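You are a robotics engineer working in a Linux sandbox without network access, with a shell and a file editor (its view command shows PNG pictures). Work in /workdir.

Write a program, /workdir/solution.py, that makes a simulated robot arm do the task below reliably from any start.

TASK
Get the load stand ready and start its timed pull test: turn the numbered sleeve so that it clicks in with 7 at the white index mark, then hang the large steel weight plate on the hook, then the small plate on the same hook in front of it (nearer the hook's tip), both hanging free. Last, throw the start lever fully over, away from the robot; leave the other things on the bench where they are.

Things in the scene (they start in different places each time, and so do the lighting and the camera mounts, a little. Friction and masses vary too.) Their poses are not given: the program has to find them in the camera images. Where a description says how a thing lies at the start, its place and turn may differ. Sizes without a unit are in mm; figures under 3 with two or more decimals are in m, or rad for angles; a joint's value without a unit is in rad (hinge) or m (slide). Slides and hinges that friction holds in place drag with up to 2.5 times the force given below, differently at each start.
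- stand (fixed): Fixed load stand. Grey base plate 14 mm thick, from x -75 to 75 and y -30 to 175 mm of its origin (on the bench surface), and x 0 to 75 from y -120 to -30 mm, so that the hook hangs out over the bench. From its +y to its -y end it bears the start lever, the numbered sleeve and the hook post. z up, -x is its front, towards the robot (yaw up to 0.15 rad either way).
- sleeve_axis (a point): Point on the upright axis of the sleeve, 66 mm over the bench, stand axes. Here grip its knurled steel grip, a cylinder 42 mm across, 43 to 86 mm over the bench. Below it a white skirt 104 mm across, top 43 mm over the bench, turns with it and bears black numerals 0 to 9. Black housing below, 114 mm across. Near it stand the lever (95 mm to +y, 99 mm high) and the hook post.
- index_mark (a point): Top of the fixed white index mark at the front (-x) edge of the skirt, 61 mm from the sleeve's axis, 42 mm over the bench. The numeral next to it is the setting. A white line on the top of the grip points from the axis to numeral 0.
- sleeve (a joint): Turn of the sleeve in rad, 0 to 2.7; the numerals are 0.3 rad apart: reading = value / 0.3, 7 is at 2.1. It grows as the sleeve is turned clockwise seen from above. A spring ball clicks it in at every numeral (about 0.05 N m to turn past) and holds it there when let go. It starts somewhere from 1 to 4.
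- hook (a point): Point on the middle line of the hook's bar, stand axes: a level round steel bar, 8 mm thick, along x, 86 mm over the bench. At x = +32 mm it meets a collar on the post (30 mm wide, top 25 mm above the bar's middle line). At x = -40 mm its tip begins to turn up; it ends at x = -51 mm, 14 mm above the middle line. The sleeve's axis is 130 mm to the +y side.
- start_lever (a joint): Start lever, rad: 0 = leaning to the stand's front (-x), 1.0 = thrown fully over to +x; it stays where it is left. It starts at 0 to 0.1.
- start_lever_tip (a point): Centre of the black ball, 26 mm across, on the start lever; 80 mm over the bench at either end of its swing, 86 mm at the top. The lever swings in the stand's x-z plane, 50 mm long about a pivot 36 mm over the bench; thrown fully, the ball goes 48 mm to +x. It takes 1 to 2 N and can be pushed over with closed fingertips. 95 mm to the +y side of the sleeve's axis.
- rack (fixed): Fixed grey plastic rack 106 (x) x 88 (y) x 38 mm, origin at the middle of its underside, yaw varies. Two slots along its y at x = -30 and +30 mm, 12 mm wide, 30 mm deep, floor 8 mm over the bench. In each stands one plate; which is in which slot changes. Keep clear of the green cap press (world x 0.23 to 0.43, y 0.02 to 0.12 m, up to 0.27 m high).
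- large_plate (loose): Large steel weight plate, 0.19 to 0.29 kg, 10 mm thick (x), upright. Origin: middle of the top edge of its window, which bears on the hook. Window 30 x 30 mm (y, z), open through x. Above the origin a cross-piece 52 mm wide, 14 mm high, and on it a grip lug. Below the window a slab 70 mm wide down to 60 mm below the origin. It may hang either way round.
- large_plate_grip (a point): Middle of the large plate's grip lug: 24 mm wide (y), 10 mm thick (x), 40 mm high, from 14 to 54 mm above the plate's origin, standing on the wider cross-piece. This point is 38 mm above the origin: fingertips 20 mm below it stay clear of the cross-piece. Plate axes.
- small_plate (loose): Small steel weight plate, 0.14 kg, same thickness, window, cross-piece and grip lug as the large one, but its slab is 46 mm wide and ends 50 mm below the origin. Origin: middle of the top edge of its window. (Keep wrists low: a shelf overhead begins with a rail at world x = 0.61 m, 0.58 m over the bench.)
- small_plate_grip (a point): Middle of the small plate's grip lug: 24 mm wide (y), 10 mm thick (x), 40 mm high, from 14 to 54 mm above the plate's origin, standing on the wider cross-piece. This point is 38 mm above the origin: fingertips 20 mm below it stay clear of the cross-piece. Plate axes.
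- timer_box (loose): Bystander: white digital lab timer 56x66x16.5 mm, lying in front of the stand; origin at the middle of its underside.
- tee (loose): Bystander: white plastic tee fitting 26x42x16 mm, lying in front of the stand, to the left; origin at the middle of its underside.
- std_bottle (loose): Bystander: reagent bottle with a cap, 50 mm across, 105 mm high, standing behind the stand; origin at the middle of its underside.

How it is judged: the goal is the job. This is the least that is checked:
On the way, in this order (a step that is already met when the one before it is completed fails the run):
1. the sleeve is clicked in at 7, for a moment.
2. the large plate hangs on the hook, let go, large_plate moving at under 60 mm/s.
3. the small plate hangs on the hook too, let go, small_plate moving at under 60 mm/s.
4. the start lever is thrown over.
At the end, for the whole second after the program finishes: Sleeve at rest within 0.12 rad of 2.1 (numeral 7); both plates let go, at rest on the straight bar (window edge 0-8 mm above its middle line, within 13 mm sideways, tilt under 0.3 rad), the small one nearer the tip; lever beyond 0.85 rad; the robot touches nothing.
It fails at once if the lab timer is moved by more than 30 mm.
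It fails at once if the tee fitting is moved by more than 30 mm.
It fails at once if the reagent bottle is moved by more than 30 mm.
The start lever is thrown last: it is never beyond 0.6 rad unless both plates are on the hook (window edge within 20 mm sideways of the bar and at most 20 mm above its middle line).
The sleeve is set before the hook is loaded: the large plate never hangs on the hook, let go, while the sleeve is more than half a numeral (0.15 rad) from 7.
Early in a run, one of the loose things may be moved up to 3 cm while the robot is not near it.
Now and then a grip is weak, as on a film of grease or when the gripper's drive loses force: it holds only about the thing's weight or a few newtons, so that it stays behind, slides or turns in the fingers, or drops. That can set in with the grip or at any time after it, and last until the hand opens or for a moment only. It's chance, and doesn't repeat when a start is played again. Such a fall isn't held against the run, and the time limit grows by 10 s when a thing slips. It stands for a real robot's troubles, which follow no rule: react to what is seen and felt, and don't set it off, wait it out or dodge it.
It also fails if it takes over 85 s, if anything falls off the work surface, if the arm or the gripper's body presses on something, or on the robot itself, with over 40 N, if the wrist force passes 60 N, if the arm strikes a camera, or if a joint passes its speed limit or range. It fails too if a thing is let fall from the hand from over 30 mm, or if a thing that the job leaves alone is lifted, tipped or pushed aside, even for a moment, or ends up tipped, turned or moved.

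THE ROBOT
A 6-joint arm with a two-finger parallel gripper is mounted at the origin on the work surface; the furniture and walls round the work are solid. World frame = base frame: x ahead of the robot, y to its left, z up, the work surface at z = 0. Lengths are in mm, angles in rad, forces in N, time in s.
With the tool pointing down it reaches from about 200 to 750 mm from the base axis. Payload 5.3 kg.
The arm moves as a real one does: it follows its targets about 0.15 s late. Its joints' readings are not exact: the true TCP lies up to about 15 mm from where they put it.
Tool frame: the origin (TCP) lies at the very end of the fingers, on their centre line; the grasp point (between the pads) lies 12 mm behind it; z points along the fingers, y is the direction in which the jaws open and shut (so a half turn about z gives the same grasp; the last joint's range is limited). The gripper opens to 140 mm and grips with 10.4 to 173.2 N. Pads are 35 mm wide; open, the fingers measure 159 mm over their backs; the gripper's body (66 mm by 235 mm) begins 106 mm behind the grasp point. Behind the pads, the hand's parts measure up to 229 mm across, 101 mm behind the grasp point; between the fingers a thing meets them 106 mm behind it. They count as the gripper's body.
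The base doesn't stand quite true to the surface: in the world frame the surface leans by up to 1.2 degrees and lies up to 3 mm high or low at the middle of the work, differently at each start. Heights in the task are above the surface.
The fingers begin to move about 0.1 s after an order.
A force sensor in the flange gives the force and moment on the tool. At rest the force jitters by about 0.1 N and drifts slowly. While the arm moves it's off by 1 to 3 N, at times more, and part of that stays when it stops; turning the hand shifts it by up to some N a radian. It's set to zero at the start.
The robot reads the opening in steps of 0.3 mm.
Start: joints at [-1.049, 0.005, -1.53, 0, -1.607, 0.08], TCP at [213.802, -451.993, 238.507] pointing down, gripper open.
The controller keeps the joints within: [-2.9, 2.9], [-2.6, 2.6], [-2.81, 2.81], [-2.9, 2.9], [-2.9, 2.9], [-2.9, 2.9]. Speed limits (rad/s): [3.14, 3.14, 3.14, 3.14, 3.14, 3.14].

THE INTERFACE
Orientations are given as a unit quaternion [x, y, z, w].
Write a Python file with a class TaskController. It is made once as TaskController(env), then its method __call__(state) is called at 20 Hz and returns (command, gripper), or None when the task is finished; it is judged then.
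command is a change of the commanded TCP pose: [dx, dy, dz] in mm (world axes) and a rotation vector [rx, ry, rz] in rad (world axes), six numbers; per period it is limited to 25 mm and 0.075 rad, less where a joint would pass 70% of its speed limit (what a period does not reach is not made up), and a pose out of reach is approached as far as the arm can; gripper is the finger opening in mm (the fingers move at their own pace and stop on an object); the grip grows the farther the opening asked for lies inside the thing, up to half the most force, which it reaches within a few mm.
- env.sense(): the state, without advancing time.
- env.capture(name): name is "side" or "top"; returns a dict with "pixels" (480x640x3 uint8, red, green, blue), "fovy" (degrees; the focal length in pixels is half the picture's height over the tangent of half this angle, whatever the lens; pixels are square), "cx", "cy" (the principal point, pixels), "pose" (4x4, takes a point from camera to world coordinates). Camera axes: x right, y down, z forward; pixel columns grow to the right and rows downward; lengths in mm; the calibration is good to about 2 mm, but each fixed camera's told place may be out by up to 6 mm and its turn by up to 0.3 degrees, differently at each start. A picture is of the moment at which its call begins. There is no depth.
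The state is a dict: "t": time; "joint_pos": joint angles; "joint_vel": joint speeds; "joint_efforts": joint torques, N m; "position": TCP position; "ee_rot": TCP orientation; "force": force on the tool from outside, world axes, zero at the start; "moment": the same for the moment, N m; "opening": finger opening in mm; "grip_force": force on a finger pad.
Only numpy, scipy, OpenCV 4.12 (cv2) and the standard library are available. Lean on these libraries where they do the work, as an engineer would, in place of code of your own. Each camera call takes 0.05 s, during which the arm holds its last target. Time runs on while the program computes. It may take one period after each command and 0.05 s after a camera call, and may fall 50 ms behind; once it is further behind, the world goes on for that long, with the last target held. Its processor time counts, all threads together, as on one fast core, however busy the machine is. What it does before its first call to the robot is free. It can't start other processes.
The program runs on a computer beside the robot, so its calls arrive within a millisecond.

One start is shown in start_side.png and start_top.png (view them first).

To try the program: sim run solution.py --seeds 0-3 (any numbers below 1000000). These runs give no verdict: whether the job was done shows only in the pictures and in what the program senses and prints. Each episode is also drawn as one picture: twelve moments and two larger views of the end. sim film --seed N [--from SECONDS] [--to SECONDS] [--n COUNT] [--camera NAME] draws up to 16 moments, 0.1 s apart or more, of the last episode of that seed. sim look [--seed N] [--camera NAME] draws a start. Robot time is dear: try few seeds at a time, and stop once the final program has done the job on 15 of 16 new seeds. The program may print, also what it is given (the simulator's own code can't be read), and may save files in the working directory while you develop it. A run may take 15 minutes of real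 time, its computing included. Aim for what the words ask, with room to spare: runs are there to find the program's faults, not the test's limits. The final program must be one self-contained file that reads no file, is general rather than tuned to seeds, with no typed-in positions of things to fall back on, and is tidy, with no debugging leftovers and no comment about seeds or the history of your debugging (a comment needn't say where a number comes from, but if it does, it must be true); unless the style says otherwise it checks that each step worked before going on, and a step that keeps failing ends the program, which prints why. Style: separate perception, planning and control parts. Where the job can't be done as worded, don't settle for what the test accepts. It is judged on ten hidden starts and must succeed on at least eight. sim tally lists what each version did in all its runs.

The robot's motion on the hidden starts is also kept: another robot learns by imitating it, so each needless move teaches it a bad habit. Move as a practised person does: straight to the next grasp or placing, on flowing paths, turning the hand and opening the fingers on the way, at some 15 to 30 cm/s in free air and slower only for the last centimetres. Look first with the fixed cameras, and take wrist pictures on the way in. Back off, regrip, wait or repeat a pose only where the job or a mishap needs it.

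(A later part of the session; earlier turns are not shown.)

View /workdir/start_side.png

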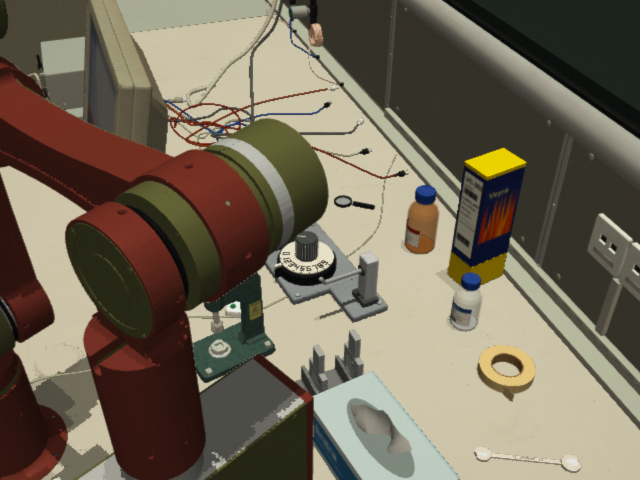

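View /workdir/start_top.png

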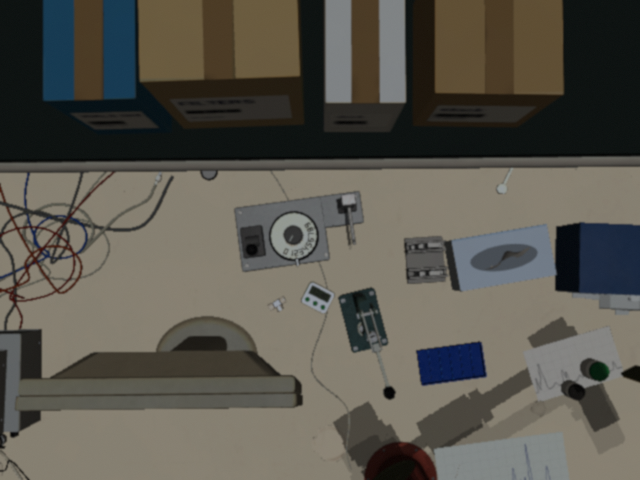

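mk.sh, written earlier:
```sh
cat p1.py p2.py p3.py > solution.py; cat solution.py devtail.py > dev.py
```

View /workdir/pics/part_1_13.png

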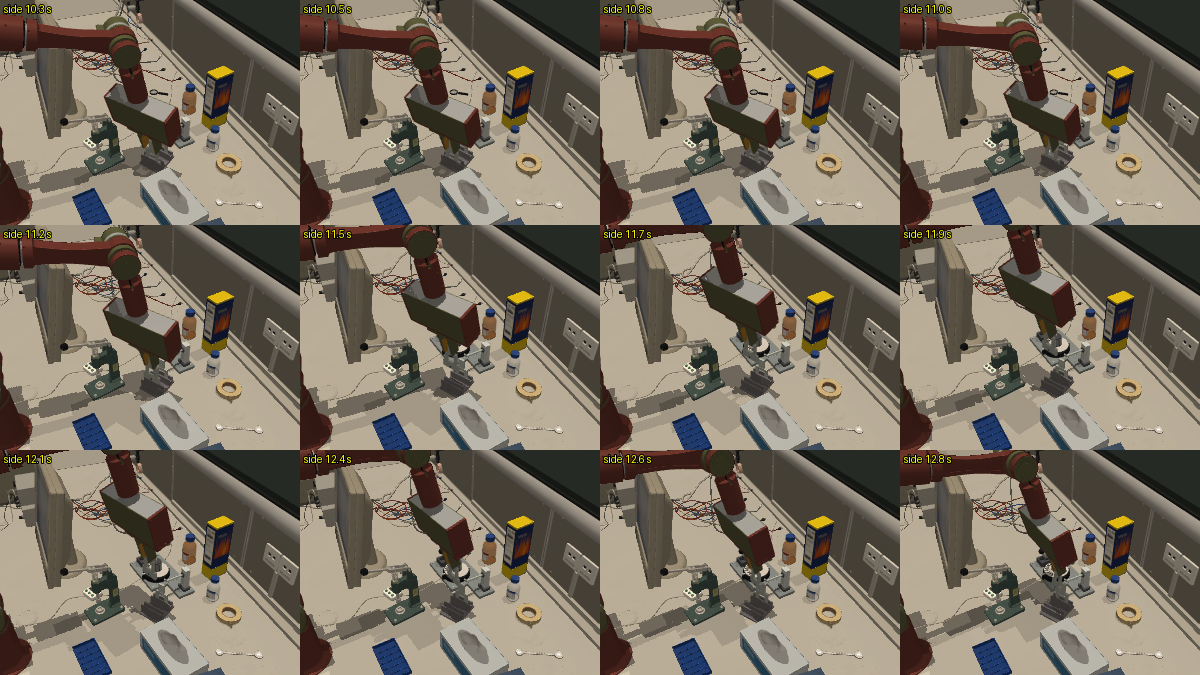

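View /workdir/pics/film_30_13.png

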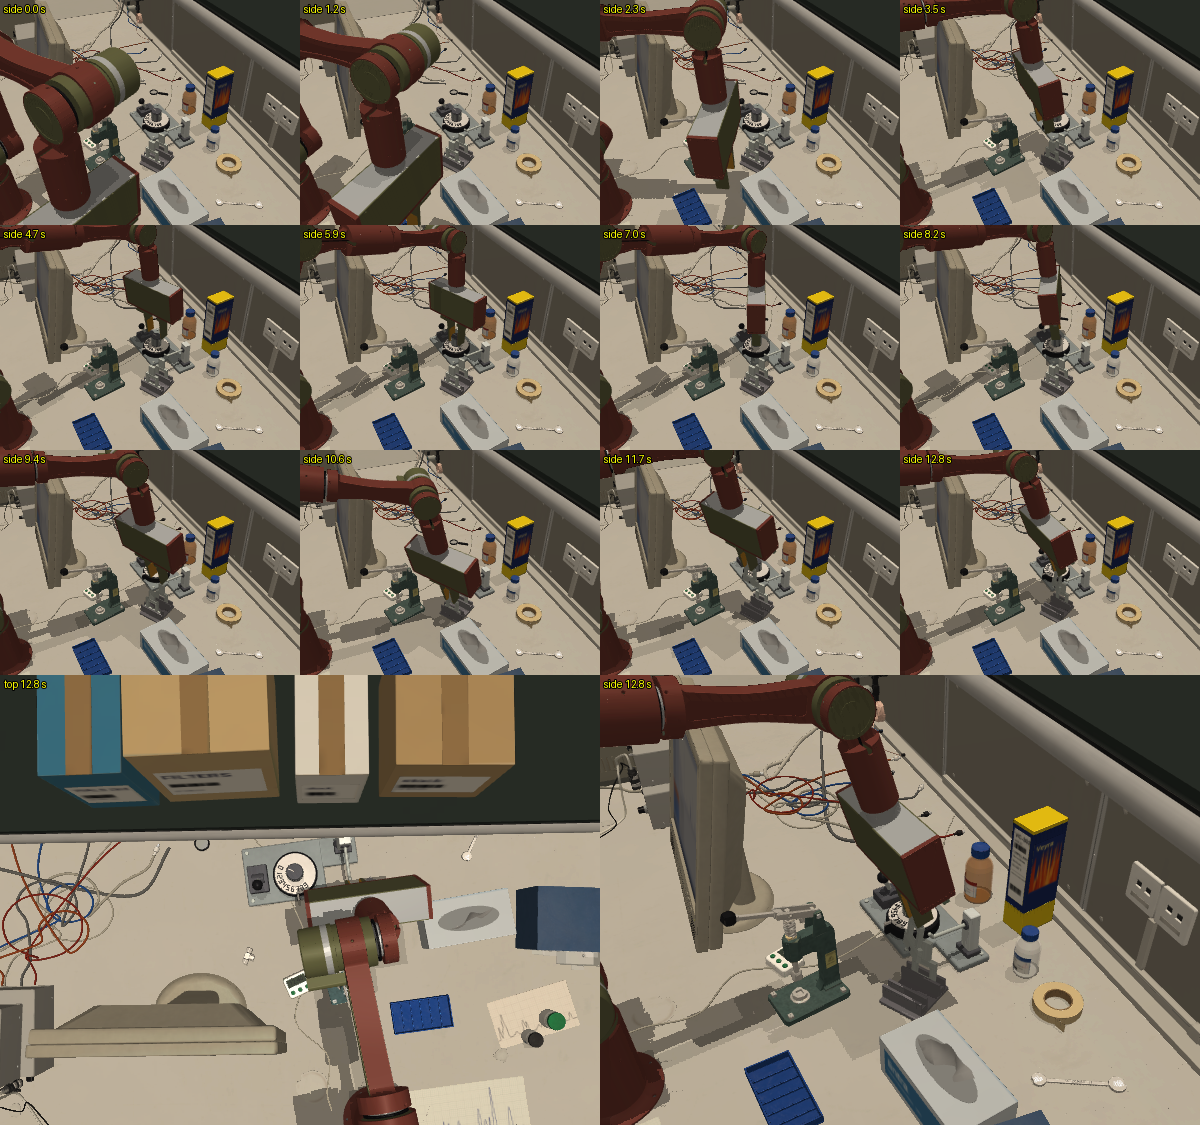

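```bash
cd /workdir && wc -l p1.py p2.py p3.py devtail.py && cat p2.py
```

```bash
cd /workdir && cat p3.py; cat devtail.py mk.sh
```

```bash
cd /workdir && head -c 29000 p1.py
```

```bash
cd /workdir && tail -c +29001 p1.py; sim tally
```

```text
  725 p1.py
  220 p2.py
  471 p3.py
   38 devtail.py
 1454 total


# ----------------------------------------------------------------------------------------------
# Planning.  A stance of the hand is (x, y, z, yaw, lean) in bench axes: the fingers point down,
# turned by yaw about the vertical, their tips leading by lean about the jaws' axis.
# ----------------------------------------------------------------------------------------------

CAP_PRESS = box((230, 430), (20, 120), (0, 270))
FURNITURE = [SHELF, CAP_PRESS,
             box((180, 315), (215, 750), (0, 450)), box((180, 345), (250, 700), (0, 360)),    # monitor
             box((420, 590), (-650, -125), (0, 135)),                                       # cartons
             box((700, 1000), (-200, 400), (0, 110)), box((790, 1000), (-200, 400), (0, 250))]   # back row
STAND_BOUNDS = [box((-75, 75), (-30, 175), (0, 43)), box((-31, 11), (24, 66), (0, 86)),
                box((-55, 35), (-89, -81), (0, 104)), box((29, 75), (-120, -30), (0, 24)),
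                box((35, 59), (-100, -70), (0, 111)), box((-47, 27), (115, 165), (0, 99))]
CLEARANCE = 20.0
FREE_SPEED, ACCELERATION = 250.0, 700.0             # mm/s, mm/s^2
STANCE_SCALE = np.array([1, 1, 1, 170.0, 380.0])    # mm of path that a change of each number counts as


def hand_poses(stances):
    stances = np.asarray(stances, float)
    c, s, cl, sl = (f(stances[..., i]) for i in (3, 4) for f in (np.cos, np.sin))
    T = np.zeros(stances.shape[:-1] + (4, 4))
    T[..., :3, 0] = np.stack([c * cl, s * cl, sl], -1)
    T[..., :3, 1] = np.stack([s, -c, 0 * c], -1)
    T[..., :3, 2] = np.stack([c * sl, s * sl, -cl], -1)
    T[..., :3, 3], T[..., 3, 3] = stances[..., :3], 1
    return T


def yaw_of(T):
    return np.arctan2(T[1, 0], T[0, 0])


def stance_of(T):
    return np.r_[T[:3, 3], yaw_of(T), np.arcsin(T[2, 0])]


class Room:
    """The obstacles (boxes, bench axes), and how far the arm with what it holds stays from them."""

    def __init__(self, obstacles, opening, load=()):
        self.into = np.array([solid.into for solid in obstacles])
        self.halves = np.array([solid.half for solid in obstacles])
        span = opening / 2 + 10
        self.probes = np.vstack([lattice((-18, 0, 18), np.linspace(-span, span, 5), [0]),
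                                 lattice((-18, 18), (-span, span), (-40, -80)),
                                 lattice((-33, 33), np.linspace(-117, 117, 5), (-115, -248)), *load])

    def gaps(self, stances):
        """Clearance from each obstacle, for each stance."""
        T = hand_poses(stances)
        tcp, fingers = T[:, None, :3, 3], T[:, None, :3, 2]
        wrist = tcp - WRIST_TO_TCP * fingers
        left = unit(np.cross(wrist * [1, 1, 0], fingers))
        balls = np.concatenate([wrist + np.array([[-5], [60], [135]]) * left, tcp - 330 * fingers], 1)
        points = np.concatenate([self.probes @ T[:, :3, :3].transpose(0, 2, 1) + tcp, balls], 1)
        local = points.reshape(-1, 3) @ self.into[:, :3, :3].transpose(0, 2, 1) + self.into[:, None, :3, 3]
        x, y, z = (np.abs(local) - self.halves[:, None]).transpose(2, 0, 1)
        outside = np.sqrt(np.maximum(x, 0) ** 2 + np.maximum(y, 0) ** 2 + np.maximum(z, 0) ** 2)
        gap = (outside + np.minimum(np.maximum(np.maximum(x, y), z), 0)).reshape(-1, *points.shape[:2])
        gap[:, :, len(self.probes):] -= WRIST_RADIUS
        return gap.min(2).T


WRIST_RADIUS = 45.0


def best_lean(stances, opening):
    """The least lean that keeps the hand and wrist clear of the furniture in all the stances."""
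    room = Room(FURNITURE, opening)
    leans = np.arange(-0.2, 0.41, 0.02)
    trials = np.repeat(np.array(stances, float)[None], len(leans), 0)
    trials[..., 4] = leans[:, None]
    gaps = room.gaps(trials.reshape(-1, 5)).reshape(len(leans), len(stances), -1).min(1)
    gaps[:, FURNITURE.index(CAP_PRESS)] += 15       # the press fills only part of its keep-out box
    return leans[(-(np.maximum(CLEARANCE - gaps, 0) ** 2).sum(1) - 40 * np.abs(leans)).argmax()]


def spline_weights(count, per_span):
    """Weights of the control points for evenly spread samples of a quadratic spline."""
    knots = np.r_[0, 0, np.arange(count - 1), count - 2, count - 2]
    return BSpline.design_matrix(np.linspace(0, count - 2, (count - 2) * per_span + 1), knots, 2).toarray()


class Path:
    """A smooth, timed path from rest to rest along control points (stance and speed limit)."""

    def __init__(self, controls):
        controls = np.array(controls, float)
        if len(controls) == 2:
            controls = np.array([controls[0], controls.mean(0), controls[1]])
        samples = spline_weights(len(controls), 30) @ controls
        self.stances, speed = samples[:, :5], samples[:, 5]
        steps = np.diff(self.stances * STANCE_SCALE, axis=0)
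        lengths = np.maximum(np.linalg.norm(steps, axis=1), 1e-6)
        bend = np.linalg.norm(np.diff(unit(steps), axis=0), axis=1) / lengths[1:]
        speed = np.r_[0, np.minimum(speed[1:-1], np.sqrt(ACCELERATION / np.maximum(bend, 1e-6))), 0]
        for i in range(1, len(speed)):
            speed[i] = min(speed[i], np.sqrt(speed[i - 1] ** 2 + 2 * ACCELERATION * lengths[i - 1]))
        for i in range(len(speed) - 2, -1, -1):
            speed[i] = min(speed[i], np.sqrt(speed[i + 1] ** 2 + 2 * ACCELERATION * lengths[i]))
        self.times = np.r_[0, np.cumsum(2 * lengths / (speed[1:] + speed[:-1]))]
        self.duration, self.end = self.times[-1], self.stances[-1]
        self.lefts = np.r_[np.cumsum(np.linalg.norm(steps[::-1, :3], axis=1))[::-1], 0]

    def at(self, time):
        return np.array([np.interp(time, self.times, column) for column in self.stances.T])

    def left(self, time):
        """Length of the way still to go."""
        return np.interp(time, self.times, self.lefts)


def route(leaving, arriving, room, fixed_lean=False):
    """Join a given way out to a given way in by two free control points, placed for a short,
    smooth path that keeps its distance from the obstacles."""
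    a, b = np.array(leaving[-1], float), np.array(arriving[0], float)
    controls = np.array([*leaving, a + (b - a) / 3, b - (b - a) / 3, *arriving], float)
    free = slice(len(leaving), len(leaving) + 2)
    controls[free, 5] = FREE_SPEED
    weights = spline_weights(len(controls), 7)
    sway = weights[:, free].sum(1)
    weights, sway = weights[sway > 0.05], np.minimum(3 * sway[sway > 0.05, None], 1)
    wanted = np.clip(room.gaps(np.array([a[:5], b[:5]])).min(0), 6, CLEARANCE)
    axes = [0, 1, 2] if fixed_lean else [0, 1, 2, 4]

    def bent(change):
        out = controls.copy()
        out[free, axes] += change.reshape(2, -1) / STANCE_SCALE[axes]
        return out

    def costs(change):
        stances = bent(change)[:, :5]
        legs = np.diff(stances[free.start - 1:free.stop + 1] * STANCE_SCALE, axis=0)
        crowding = np.maximum(wanted - room.gaps(weights @ stances), 0) * sway
        return np.r_[legs.ravel(), 12 * np.linalg.norm(crowding, axis=1)]

    side = unit(np.cross(b[:3] - a[:3], UP))
    guesses = [np.tile(np.r_[aside * side + rise * UP, lean][:len(axes)], 2)
               for aside in (0, -45, 45, -90, 90) for rise, lean in ((0, 0), (40, 60), (90, 90))]
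    guess = min(guesses, key=lambda change: np.square(costs(change)).sum())
    change = least_squares(lambda d: costs(guess + 20 * d), 0 * guess, ftol=0.01, max_nfev=8).x
    return Path(bent(guess + 20 * change))


def point(stance, speed, rise=0.0, lean=None):
    """A control point at, or straight above, a stance."""
    return np.r_[stance[:2], stance[2] + rise, stance[3], stance[4] if lean is None else lean, speed]


def above(stance, speed, rise, opening):
    """A control point above a stance, leaning as far as the shelf asks."""
    return point(stance, speed, rise, best_lean([point(stance, speed, rise + 10)[:5]], opening))


def obstacles(scene, joints, without=None):
    solids = FURNITURE + [solid.placed(scene.on_bench("stand")) for solid in STAND_BOUNDS]
    plates = [name for name in PLATES if name in scene.mounts]
    if not plates:
        return solids + [RACK_BOUNDS.placed(scene.on_bench("rack"))]
    solids.append(box((-53, 53), (-44, 44), (0, 38)).placed(scene.on_bench("rack")))
    for name in plates:
        if name != without:
            T = scene.on_bench(name, joints)
            solids += [box((-5, 5), (-35, 35), (-PLATE_DEPTH[name], 14)).placed(T), PLATES[name].solids[0].placed(T)]
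    return solids


KNOB_HEIGHT = 57.0            # of the fingertips on the sleeve's grip
PUSH_HEIGHT = 66.0            # of the fingertips pushing the lever
BEFORE_HOOK = -76.0           # along the bar: where a plate is lined up with it
PAST_BEND = -36.0
THREAD_HEIGHT = 22.0          # of a plate's origin over the bar's middle line, as it passes the tip


def knob_stance(scene, yaw):
    return np.r_[apply(scene.on_bench("stand"), SLEEVE_AT + KNOB_HEIGHT * UP), yaw, 0.0]


def lug_stance(scene, name, lean):
    T = scene.on_bench(name)
    return np.r_[apply(T, LUG_HOLD), yaw_of(T), lean]


def nominal_hold(lean):
    """Pose of a plate in the axes of a hand that has gripped its lug at this lean."""
    return inverse(hand_poses(np.r_[LUG_HOLD, 0, lean]))


def hook_stance(scene, hold, along, height):
    """The stance that puts a held plate upright on the hook's line."""
    return stance_of(scene.on_bench("stand") @ pose(HOOK_AT + (along, 0, height)) @ inverse(hold))


def carrying_lean(scene, name, along, opening):
    """One lean of the hand that does for taking a plate and for hanging it."""
    grasp, hold = lug_stance(scene, name, 0.0), nominal_hold(0.0)
    return best_lean([grasp, grasp + np.r_[55 * UP, 0, 0], hook_stance(scene, hold, BEFORE_HOOK, THREAD_HEIGHT),
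                      hook_stance(scene, hold, along, 50)], opening)


def threading(scene, hold, along):
    """Control points from before the hook's tip, over the bend and slantwise down until the plate
    must have met the bar.  The slant keeps the joints from reversing, which would jog the plate."""
    steps = [(BEFORE_HOOK, THREAD_HEIGHT, 120), (-60, THREAD_HEIGHT, 60), (-44, THREAD_HEIGHT, 55),
             (along - 13, REST_HEIGHT + 9, 50), (along - 2, REST_HEIGHT + 1.5, 22), (along + 3, REST_HEIGHT - 2, 18)]
    return [point(hook_stance(scene, hold, x, z), speed) for x, z, speed in steps]


def lever_stance(scene, along, lean, rise=0.0):
    T = scene.on_bench("stand")
    return np.r_[apply(T, (*LEVER_PIVOT[:2] + (along, 0), PUSH_HEIGHT + rise)), yaw_of(T), lean]


def lever_reach(angle, lean):
    """Where along the lever's swing the fingertips are when their edge touches its ball."""
    x, z = 50 * np.sin(angle - 0.5), LEVER_PIVOT[2] + 50 * np.cos(angle - 0.5)
    return x - (BALL_RADIUS + 17.7 - (z - PUSH_HEIGHT) * np.sin(lean)) / np.cos(lean)
```

```text


# ----------------------------------------------------------------------------------------------
# Control
# ----------------------------------------------------------------------------------------------

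PERIOD = 0.05


class Failure(Exception):
    """A step can't be done; the program ends."""


class Arm:
    """Turns stances into commands, allowing for the estimated errors of the joints' readings."""

    def __init__(self, env, state):
        self.env, self.state, self.scene = env, state, Scene()
        self.sent = self.told_pose()
        self.aim, self.fix = stance_of(self.sent), np.zeros(6)
        self.give = np.zeros(3)
        self.opening = state["opening"]
        self.free_air = []
        self.bias = np.zeros(6)
        self.zero = np.zeros(3)

    @property
    def joints(self):
        return self.state["joint_pos"]

    def told_pose(self):
        return pose(self.state["position"], Rotation.from_quat(self.state["ee_rot"]).as_rotvec())

    def true_pose(self):
        return self.scene.on_bench("hand", self.joints)

    def look(self, camera):
        state = self.env.sense()
        return Picture(camera, self.env.capture(camera), state)

    def halt(self):
        """Give up the rest of the commanded way: stay where the arm now is."""
        self.aim, self.give = stance_of(self.true_pose()), np.zeros(3)
        self.fix = difference(self.told_pose(), hand_poses(self.aim))

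    def comply(self, left=None):
        """Give way to forces from outside."""
        force = self.force()
        self.give += np.clip(0.015 * unit(force) * max(np.linalg.norm(force) - 6.0, 0), -0.5, 0.5)

    def note_force(self, left=None):
        self.free_air.append((self.told_pose()[:3, :3], self.state["force"]))

    def learn_force_bias(self):
        """Fit the sensor's offset, which turns with the hand, to readings taken in free air."""
        rows = np.vstack([np.c_[turn, np.eye(3)] for turn, _ in self.free_air])
        forces = np.concatenate([force for _, force in self.free_air])
        self.bias = np.linalg.solve(rows.T @ rows + 0.02 * np.eye(6), rows.T @ forces)

    def force(self):
        return self.state["force"] - self.told_pose()[:3, :3] @ self.bias[:3] - self.bias[3:] - self.zero

    def tare(self, share=1.0):
        self.zero = self.zero + share * self.force()

    def tick(self, adapt=True):
        """One period with the present aim."""
        if adapt:
            self.fix += 0.25 * (difference(self.told_pose(), self.true_pose()) - self.fix)
        target = hand_poses(self.aim)
        target = corrected(target, self.fix + np.r_[self.give, 0, 0, 0])
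        step = difference(target, self.sent)
        step /= max(1.0, np.linalg.norm(step[:3]) / 24, np.linalg.norm(step[3:]) / 0.074)
        self.sent = corrected(self.sent, step)
        yield step, self.opening

    def wait(self, seconds, each=None):
        for _ in range(round(seconds / PERIOD)):
            if each:
                each()
            yield from self.tick(adapt=False)

    def follow(self, path, goal=None, looks=(), watch=None, adapt=True):
        """Run along a path.  goal() gives its end as now estimated, and the path is shifted to suit;
        looks are (way left, action) pairs; watch(way left) may stop the move by returning a reason."""
        looks, time, shift = list(looks), 0.0, np.zeros(5)
        planned = goal() if goal else None
        while True:
            left = path.left(time)
            reason = watch(left) if watch else None
            if reason:
                return reason
            wanted = goal() - planned if goal else shift
            shift = shift + 0.3 * (wanted - shift)
            behind = np.linalg.norm((wanted - shift)[:3])
            if time >= path.duration and behind < 0.3 and not looks:
                return None
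            looking = bool(looks) and left <= looks[0][0]
            time += PERIOD * (1.5 if looking else 1.0) * (1.0 if behind < 1 + 0.05 * left else 0.3)
            self.aim = path.at(time) + shift
            yield from self.tick(adapt)
            if looking:
                looks.pop(0)[1]()
                time += PERIOD * 0.5


def difference(A, B):
    """Shift and turn (world axes) that take pose B to pose A."""
    return np.r_[A[:3, 3] - B[:3, 3], Rotation.from_matrix(A[:3, :3] @ B[:3, :3].T).as_rotvec()]


def corrected(T, change):
    out = pose(turn=change[3:]) @ T
    out[:3, 3] = T[:3, 3] + change[:3]
    return out


SETTING = 7 * NUMERAL_STEP
KNOB_WIDTH, KNOB_OPEN = 42.0, 64.0
LUG_WIDTH, LUG_OPEN = 24.0, 44.0
LARGE_AT, PLATE_SPACING = 13.0, 35.0     # along the bar
MOST_ROLL = 0.22
GOOD_MATCH = 0.36
BUMP = 22.0                              # N: more than any free move shows
TRIES = 4


class Job:
    """The steps of the task, each with its check."""

    def __init__(self, env, state):
        self.arm = Arm(env, state)
        self.scene = self.arm.scene
        self.turn = None
        self.way_out = []
        self.aside = {name: 0.0 for name in PLATES}

    def run(self):
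        self.survey()
        for _ in self.tries("the sleeve does not stay at 7"):
            yield from self.turn_sleeve()
            if self.sleeve_is_set():
                yield from self.reach_plate("large")
            if self.sleeve_is_set():
                break
        yield from self.hang("large")
        yield from self.reach_plate("small")
        yield from self.hang("small")
        yield from self.throw_lever()

    @staticmethod
    def tries(why):
        yield from range(TRIES)
        raise Failure(why)

    def note(self, tag):
        pass

    def see(self, camera, *names):
        picture = self.arm.look(camera)
        for name in names:
            self.scene.observe(name, picture)
        return picture

    def looks(self, *plan):
        return [(left, partial(self.see, camera, *names)) for left, camera, *names in plan]

    def go(self, arriving, opening, goal, looks=(), watch=None):
        """Move the empty hand from where it is, by a way in, setting the fingers once they are clear."""
        arm = self.arm
        leaving = [point(arm.aim, 120), *self.way_out]
        room = Room(obstacles(self.scene, arm.joints), max(opening, min(arm.opening, KNOB_OPEN)))
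        path = route(leaving, arriving, room)
        clear = path.left(0) - (leaving[-1][2] - leaving[0][2])

        def watch_all(left):
            if left <= clear:
                arm.opening = opening
            if np.linalg.norm(arm.force()) > 1.5 * BUMP:
                return "bumped"
            return watch(left) if watch else None

        self.way_out = []
        reason = yield from arm.follow(path, goal, looks, watch_all)
        if reason == "bumped":
            arm.halt()
            yield from arm.wait(0.3)
            raise Failure("the hand ran into something")
        return reason

    def survey(self):
        scene, top = self.scene, self.arm.look("top")
        _, T = find_fixture(scene, top, STAND, 0.2, [CAP_PRESS])
        scene.put("stand", "bench", T, [8, 8, 0, 0, 0, 0.04])
        if (scene.observe("stand", top) or 0) < GOOD_MATCH:
            raise Failure("the stand was not found")
        score, T = find_fixture(scene, top, LOADED_RACK, 0.6, [CAP_PRESS, *STAND.placed(scene.on_bench("stand"))[:2]])
        if score < 0.5:
            raise Failure("the rack was not found")
        scene.put("rack", "bench", T, [5, 5, 0, 0, 0, 0.05])
        self.check_sleeve(self.see("side", "stand"))
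        self.check_sleeve(top)
        if self.turn is None:
            raise Failure("the sleeve's numerals can't be read")
        self.first_top = top
        self.arm.halt()

    def check_sleeve(self, picture):
        turn = read_sleeve(self.scene, picture)
        if turn is not None:
            self.turn = turn

    def sleeve_is_set(self):
        return abs(self.turn - SETTING) < 0.085

    def turn_sleeve(self):
        arm, scene = self.arm, self.scene
        clicked = round(self.turn / NUMERAL_STEP) * NUMERAL_STEP
        start = clicked if abs(clicked - self.turn) < 0.05 else self.turn
        todo = SETTING - start
        goal = partial(knob_stance, scene, todo / 2)
        if np.linalg.norm(goal()[:3] - arm.aim[:3]) < 10:
            yield from arm.follow(Path([point(arm.aim, 170), point(goal(), 170)]))
        else:
            looks = self.looks((450, "side", "hand"), (300, "top", "hand"), (210, "side", "hand", "stand"),
                               (140, "top", "hand"), (80, "side", "hand", "stand"), (30, "side", "hand"))
            way_in = [above(goal(), 160, 55, KNOB_OPEN), point(goal(), 100, 20), point(goal(), 60)]
            yield from self.go(way_in, KNOB_OPEN, goal, looks, arm.note_force)
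            arm.learn_force_bias()

        arm.opening = KNOB_WIDTH + 3
        yield from arm.wait(0.2, partial(arm.tare, 0.5))
        for arm.opening in KNOB_WIDTH + np.array([1, -0.5, -2, -2, -2, -2]):
            yield from arm.wait(PERIOD, arm.comply)
        self.note("knob0")
        grips, torques = [arm.state], []

        def feel(left=None):
            arm.comply()
            torques.append(arm.state["moment"][2] - grips[0]["moment"][2])

        end = arm.aim - [0, 0, 0, todo + 0.01 * np.sign(todo), 0]
        yield from arm.follow(Path([point(arm.aim, 170), point(end, 170)]), watch=feel, adapt=False)
        yield from arm.wait(0.15, feel)
        arm.opening = KNOB_OPEN
        yield from arm.wait(0.1, feel)
        self.note("knob1")
        for state in (*grips, arm.state):
            if abs(state["opening"] - KNOB_WIDTH) < 1.5:
                scene.feel_knob(state["joint_pos"])
        clicks = np.count_nonzero(np.diff((np.abs(torques) > 0.35).astype(int)) > 0)
        self.turn = clicked + np.sign(todo) * clicks * NUMERAL_STEP
        arm.halt()
        yield from arm.wait(PERIOD)
        side = arm.look("side")
        self.check_sleeve(side)
        print("clicks", clicks, todo / .3, self.turn)
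        if "large" not in scene.mounts:
            self.find_plates(side)
        self.way_out = [point(arm.aim, 150, 20), above(arm.aim, 190, 55, KNOB_OPEN)]

    def find_plates(self, side):
        top = self.arm.look("top")
        if len(self.scene.in_view("rack", top)[1]) < 0.8 * len(self.scene.in_view("rack", self.first_top)[1]):
            top = self.first_top
        print("margin", survey_rack(self.scene, [top, side]), top is self.first_top)
        for picture in (top, side):
            for name in ("rack", *PLATES):
                self.scene.observe(name, picture)

    def place_on_bar(self, name):
        if name == "large":
            return LARGE_AT
        return np.clip(self.scene.mounted("large")[0, 3] - PLATE_SPACING, -28, -18)

    def reach_plate(self, name):
        """Bring the open fingers to either side of an upright plate's lug."""
        arm, scene = self.arm, self.scene
        goal = partial(lug_stance, scene, name, carrying_lean(scene, name, self.place_on_bar(name), LUG_OPEN))

        def look(camera):
            picture = self.see(camera, "hand", name)
            if name == "large":
                self.check_sleeve(picture)

        if np.linalg.norm(goal()[:2] - arm.aim[:2]) < 7:
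            arm.opening, self.way_out = LUG_OPEN, []
            yield from arm.wait(0.15)
            yield from arm.follow(Path([point(arm.aim, 100), point(goal(), 60)]))
            return
        if scene.mounts[name][0] == "rack":
            scene.put(name, "rack", scene.mounted(name), np.add(IN_SLOT_SPREAD, [0, 3, 0, 0, 0, 0]))
        looks = [(left, partial(look, camera)) for left, camera in ((130, "side"), (85, "top"), (45, "side"))]
        way_in = [point(goal(), 160, 60), point(goal(), 100, 25), point(goal(), 60)]
        yield from self.go(way_in, LUG_OPEN, goal, looks)

    def hang(self, name):
        """With the fingers at a plate's lug: take it and hang it, going after it if it gets away."""
        for _ in self.tries(f"the {name} plate does not stay on the hook"):
            if (yield from self.grip(name)):
                yield from self.carry(name)
            yield from self.let_go(name)
            if self.hangs_well(name):
                return
            yield from self.reach_plate(name)

    def grip(self, name):
        arm, scene = self.arm, self.scene
        arm.opening = LUG_WIDTH + 3
        yield from arm.wait(0.15, partial(arm.tare, 0.5))
        arm.opening = LUG_WIDTH - 6
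        yield from arm.wait(0.2)
        self.note("lug")
        self.came_from = scene.mounts[name][0], scene.mounted(name)
        hold = nominal_hold(stance_of(arm.true_pose())[4])
        hold[[0, 2], 3] = scene.relative(name, "hand", arm.joints)[[0, 2], 3]
        self.gripped = hold
        scene.put(name, "hand", hold, np.zeros(6))
        return self.holding()

    def holding(self):
        return self.arm.state["opening"] > LUG_WIDTH - 3

    def check_hold(self, name, swings=(0,)):
        """See whether the plate has moved in the fingers."""
        hold = find_held(self.scene, name, self.see("side", "hand"), self.gripped, swings)
        if hold is not None:
            self.scene.put(name, "hand", hold, np.zeros(6))

    def carry(self, name):
        """Take the held plate to the hook and set it down on the bar, or lose it on the way."""
        arm, scene = self.arm, self.scene
        along, check = self.place_on_bar(name), partial(self.check_hold, name)
        stand = scene.on_bench("stand")[:3, :3]

        def plate_at():
            return scene.relative(name, "stand", arm.joints)[:3, 3] - HOOK_AT

        def goal():
            return hook_stance(scene, scene.mounted(name), along, 0)

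        def watch(left):
            if not self.holding():
                return "lost"
            x, y, _ = plate_at()
            force = arm.force() @ stand
            if abs(y) > 15 or x < BEFORE_HOOK + 10:
                arm.tare(0.25)
            elif x > along - 6 and force[2] > 3.5:
                return "seated"
            elif np.linalg.norm(force) > 9:
                return "blocked"
            return "blocked" if np.linalg.norm(force) > BUMP else None

        for attempt in self.tries(f"the {name} plate does not go onto the hook"):
            hold, (x, y, z) = scene.mounted(name), plate_at()
            way_in = threading(scene, hold, along)
            for control in way_in:
                control[:3] += self.aside[name] * stand[:, 1]
            looks, on_line = [], abs(y) < 15 and 0 < z < 45
            if on_line and x > PAST_BEND:
                over = point(hook_stance(scene, hold, min(x, along - 10), REST_HEIGHT + 7), 50)
                path = Path([point(arm.aim, 40), over, *way_in[-2:]])
            elif on_line and x > BEFORE_HOOK - 10:
                back = arm.aim - np.r_[stand[:, 0] * (x - BEFORE_HOOK - 6), 0, 0]
                yield from arm.follow(Path([point(arm.aim, 60), point(back, 60)]))
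                check()
                path = Path([point(arm.aim, 50), *threading(scene, scene.mounted(name), along)[1:]])
            else:
                load = apply(hold, lattice((-5, 5), np.linspace(-35, 35, 4), np.linspace(-PLATE_DEPTH[name], 10, 3)))
                room = Room(obstacles(scene, arm.joints, name), LUG_WIDTH, [load])
                lift = [point(arm.aim, 90), point(arm.aim, 130, 26), point(arm.aim, 170, 52)]
                path = route(lift, way_in, room, fixed_lean=True)
                lined_up = along - BEFORE_HOOK + 8
                looks = [(max(path.left(0) - 100, lined_up + 60), check), (lined_up + 35, partial(self.see, "top", "hand")), (lined_up, check)]
            reason = yield from arm.follow(path, goal, looks, watch)
            for _ in range(6):
                if reason is None:
                    yield from arm.wait(PERIOD)
                    reason = watch(0)
            self.note("seat")
            print(name, reason, "lean", arm.aim[4], plate_at())
            if reason is not None:
                arm.halt()
            if reason != "blocked":
                return
            yield from arm.wait(0.2)
            if not self.holding():
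                return
            check()

    def let_go(self, name):
        """Open the fingers, and find where the plate then is."""
        arm, scene = self.arm, self.scene
        x, held = scene.relative(name, "stand", arm.joints)[0, 3], self.holding()
        arm.opening = LUG_OPEN
        yield from arm.wait(0.15)
        self.way_out = [point(arm.aim, 150, 28), point(arm.aim, 190, 62)]
        if held:
            scene.put(name, "stand", pose(HOOK_AT + (x, 0, REST_HEIGHT)), ON_HOOK_SPREAD)
            return
        for _ in range(3):
            side = arm.look("side")
            yield from arm.wait(0.3)
        score, T = find_in_slot(scene, name, [side], SLOTS[int(self.came_from[1][0, 3] > 0)])
        print("slot", score)
        if (score or 0) > 0.08:
            scene.put(name, "rack", T, IN_SLOT_SPREAD)
            return
        yield from arm.follow(Path([point(arm.aim, 200), point(arm.aim, 200, 40), np.r_[500, 330, 180, 0, 0, 200]]))
        yield from arm.wait(0.5)
        arm.look("side"), arm.look("top")
        raise Failure(f"the {name} plate has fallen")

    def hangs_well(self, name):
        if self.scene.mounts[name][0] != "stand":
            return False
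        return abs(self.scene.mounted(name)[0, 3] - self.place_on_bar(name)) < 9

    def throw_lever(self):
        arm, scene = self.arm, self.scene
        lean = best_lean([lever_stance(scene, -70, 0, 55), lever_stance(scene, -70, 0), lever_stance(scene, -5, 0)], 0)
        at = partial(lever_stance, scene, lean=lean)
        first, last = lever_reach(0.0, lean), lever_reach(1.0, lean)

        def watch(left):
            if left > last - first + 15:
                arm.tare(0.3)
            return "at its stop" if np.linalg.norm(arm.force()) > 18 else None

        def inspect():
            pictures = [arm.look("top")]
            for name in PLATES:
                share, T = find_hung(scene, name, pictures, scene.mounted(name)[0, 3], 4)
                print("  inspect", name, share, offset_of(T) - np.r_[HOOK_AT, 0, 0, 0])

        for attempt in self.tries("the lever does not stay over"):
            push = [point(at(first - 14), 110), point(at(first), 80), point(at(last - 8), 70),
                    point(at(last + 1.5 + 2 * attempt), 30)]
            if attempt == 0:
                yield from self.go([point(at(first - 14, rise=40), 170), *push], 0.0, partial(at, 0),
                                   [(170, partial(self.see, "side", "hand")), (95, inspect)], watch)
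            else:
                yield from arm.follow(Path([point(arm.aim, 80), *push[-2:]]), watch=watch)
            yield from arm.wait(0.15)
            self.note("lever")
            arm.halt()
            yield from arm.follow(Path([point(arm.aim, 120), point(at(last - 30), 120)]))
            yield from arm.wait(0.1)
            angle = read_lever(scene, arm.look("side"))
            print("lever", angle)
            if angle > 0.89:
                break
        inspect()
        arm.look("side")


class TaskController:
    def __init__(self, env):
        self.env, self.job, self.steps = env, None, None

    def __call__(self, state):
        if self.job is None:
            self.job = Job(self.env, state)
            self.steps = self.job.run()
        self.job.arm.state = state
        try:
            return next(self.steps, None)
        except Failure as why:
            print(f"Stopped: {why}")
            return None


import pickle, time as _time, os as _os
np.set_printoptions(precision=2,suppress=True,linewidth=170)
LOG=dict(ticks=[],pics=[],obs=[],notes=[],paths=[])
_look=Arm.look
def look(self,camera):
    p=_look(self,camera);p.idx=len(LOG['pics'])
    LOG['pics'].append((camera,dict(pixels=p.pixels.astype(np.uint8),pose=p.told_pose,cx=p.centre[0],cy=p.centre[1],fovy=np.degrees(2*np.arctan(240/p.focal))),p.state,snap(self.scene)));return p
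Arm.look=look
def snap(s): return (s.x.copy(),s.cov.copy(),dict(s.mounts))
_obs=Scene.observe
def obs(self,name,picture,*a,**k):
    b=snap(self);q=_obs(self,name,picture,*a,**k);LOG['obs'].append((name,picture.idx,q,b,snap(self)));return q
Scene.observe=obs
def note(self,tag):
    a=self.arm;H=a.true_pose();S=self.scene.on_bench('stand')
    LOG['notes'].append((tag,a.state['t']))
    if tag in('knob0','lug'): return
    if tag.startswith('knob'): extra=apply(inverse(H)@S,SLEEVE_AT+69*UP)
    else: extra=apply(inverse(S),H[:3,3])-(HOOK_AT if tag=='seat' else 0)
    print(tag,'t=%.1f'%a.state['t'],extra,'F',a.force(),'grip',round(a.state['grip_force'],1),round(a.state['opening'],1),round(a.opening,1),'give',a.give)
Job.note=note
_call=TaskController.__call__
def call(self,state):
    t0=_time.process_time()
    try: c=_call(self,state)
    except Exception:
        import traceback;print(traceback.format_exc());c=None
    a=self.job.arm
    LOG['ticks'].append(dict(state,cpu=_time.process_time()-t0,aim=a.aim.copy(),sent=a.sent.copy(),F=a.force(),cmd=a.opening,true=a.true_pose(),give=a.give.copy()))
    if c is None:
        LOG['final']=snap(a.scene)
        st=offset_of(a.scene.on_bench('stand'))[[0,1,5]] if 'stand' in a.scene.mounts else np.zeros(3)
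        n='r%d_%d'%(_time.time()%100000,_os.getpid()%1000);print('LOG',n,'stand',st,'rack',offset_of(a.scene.on_bench('rack'))[[0,1,5]])
        pickle.dump(LOG,open('/workdir/data/%s.pkl'%n,'wb'))
    return c
TaskController.__call__=call
cat p1.py p2.py p3.py > solution.py; cat solution.py devtail.py > dev.py
```

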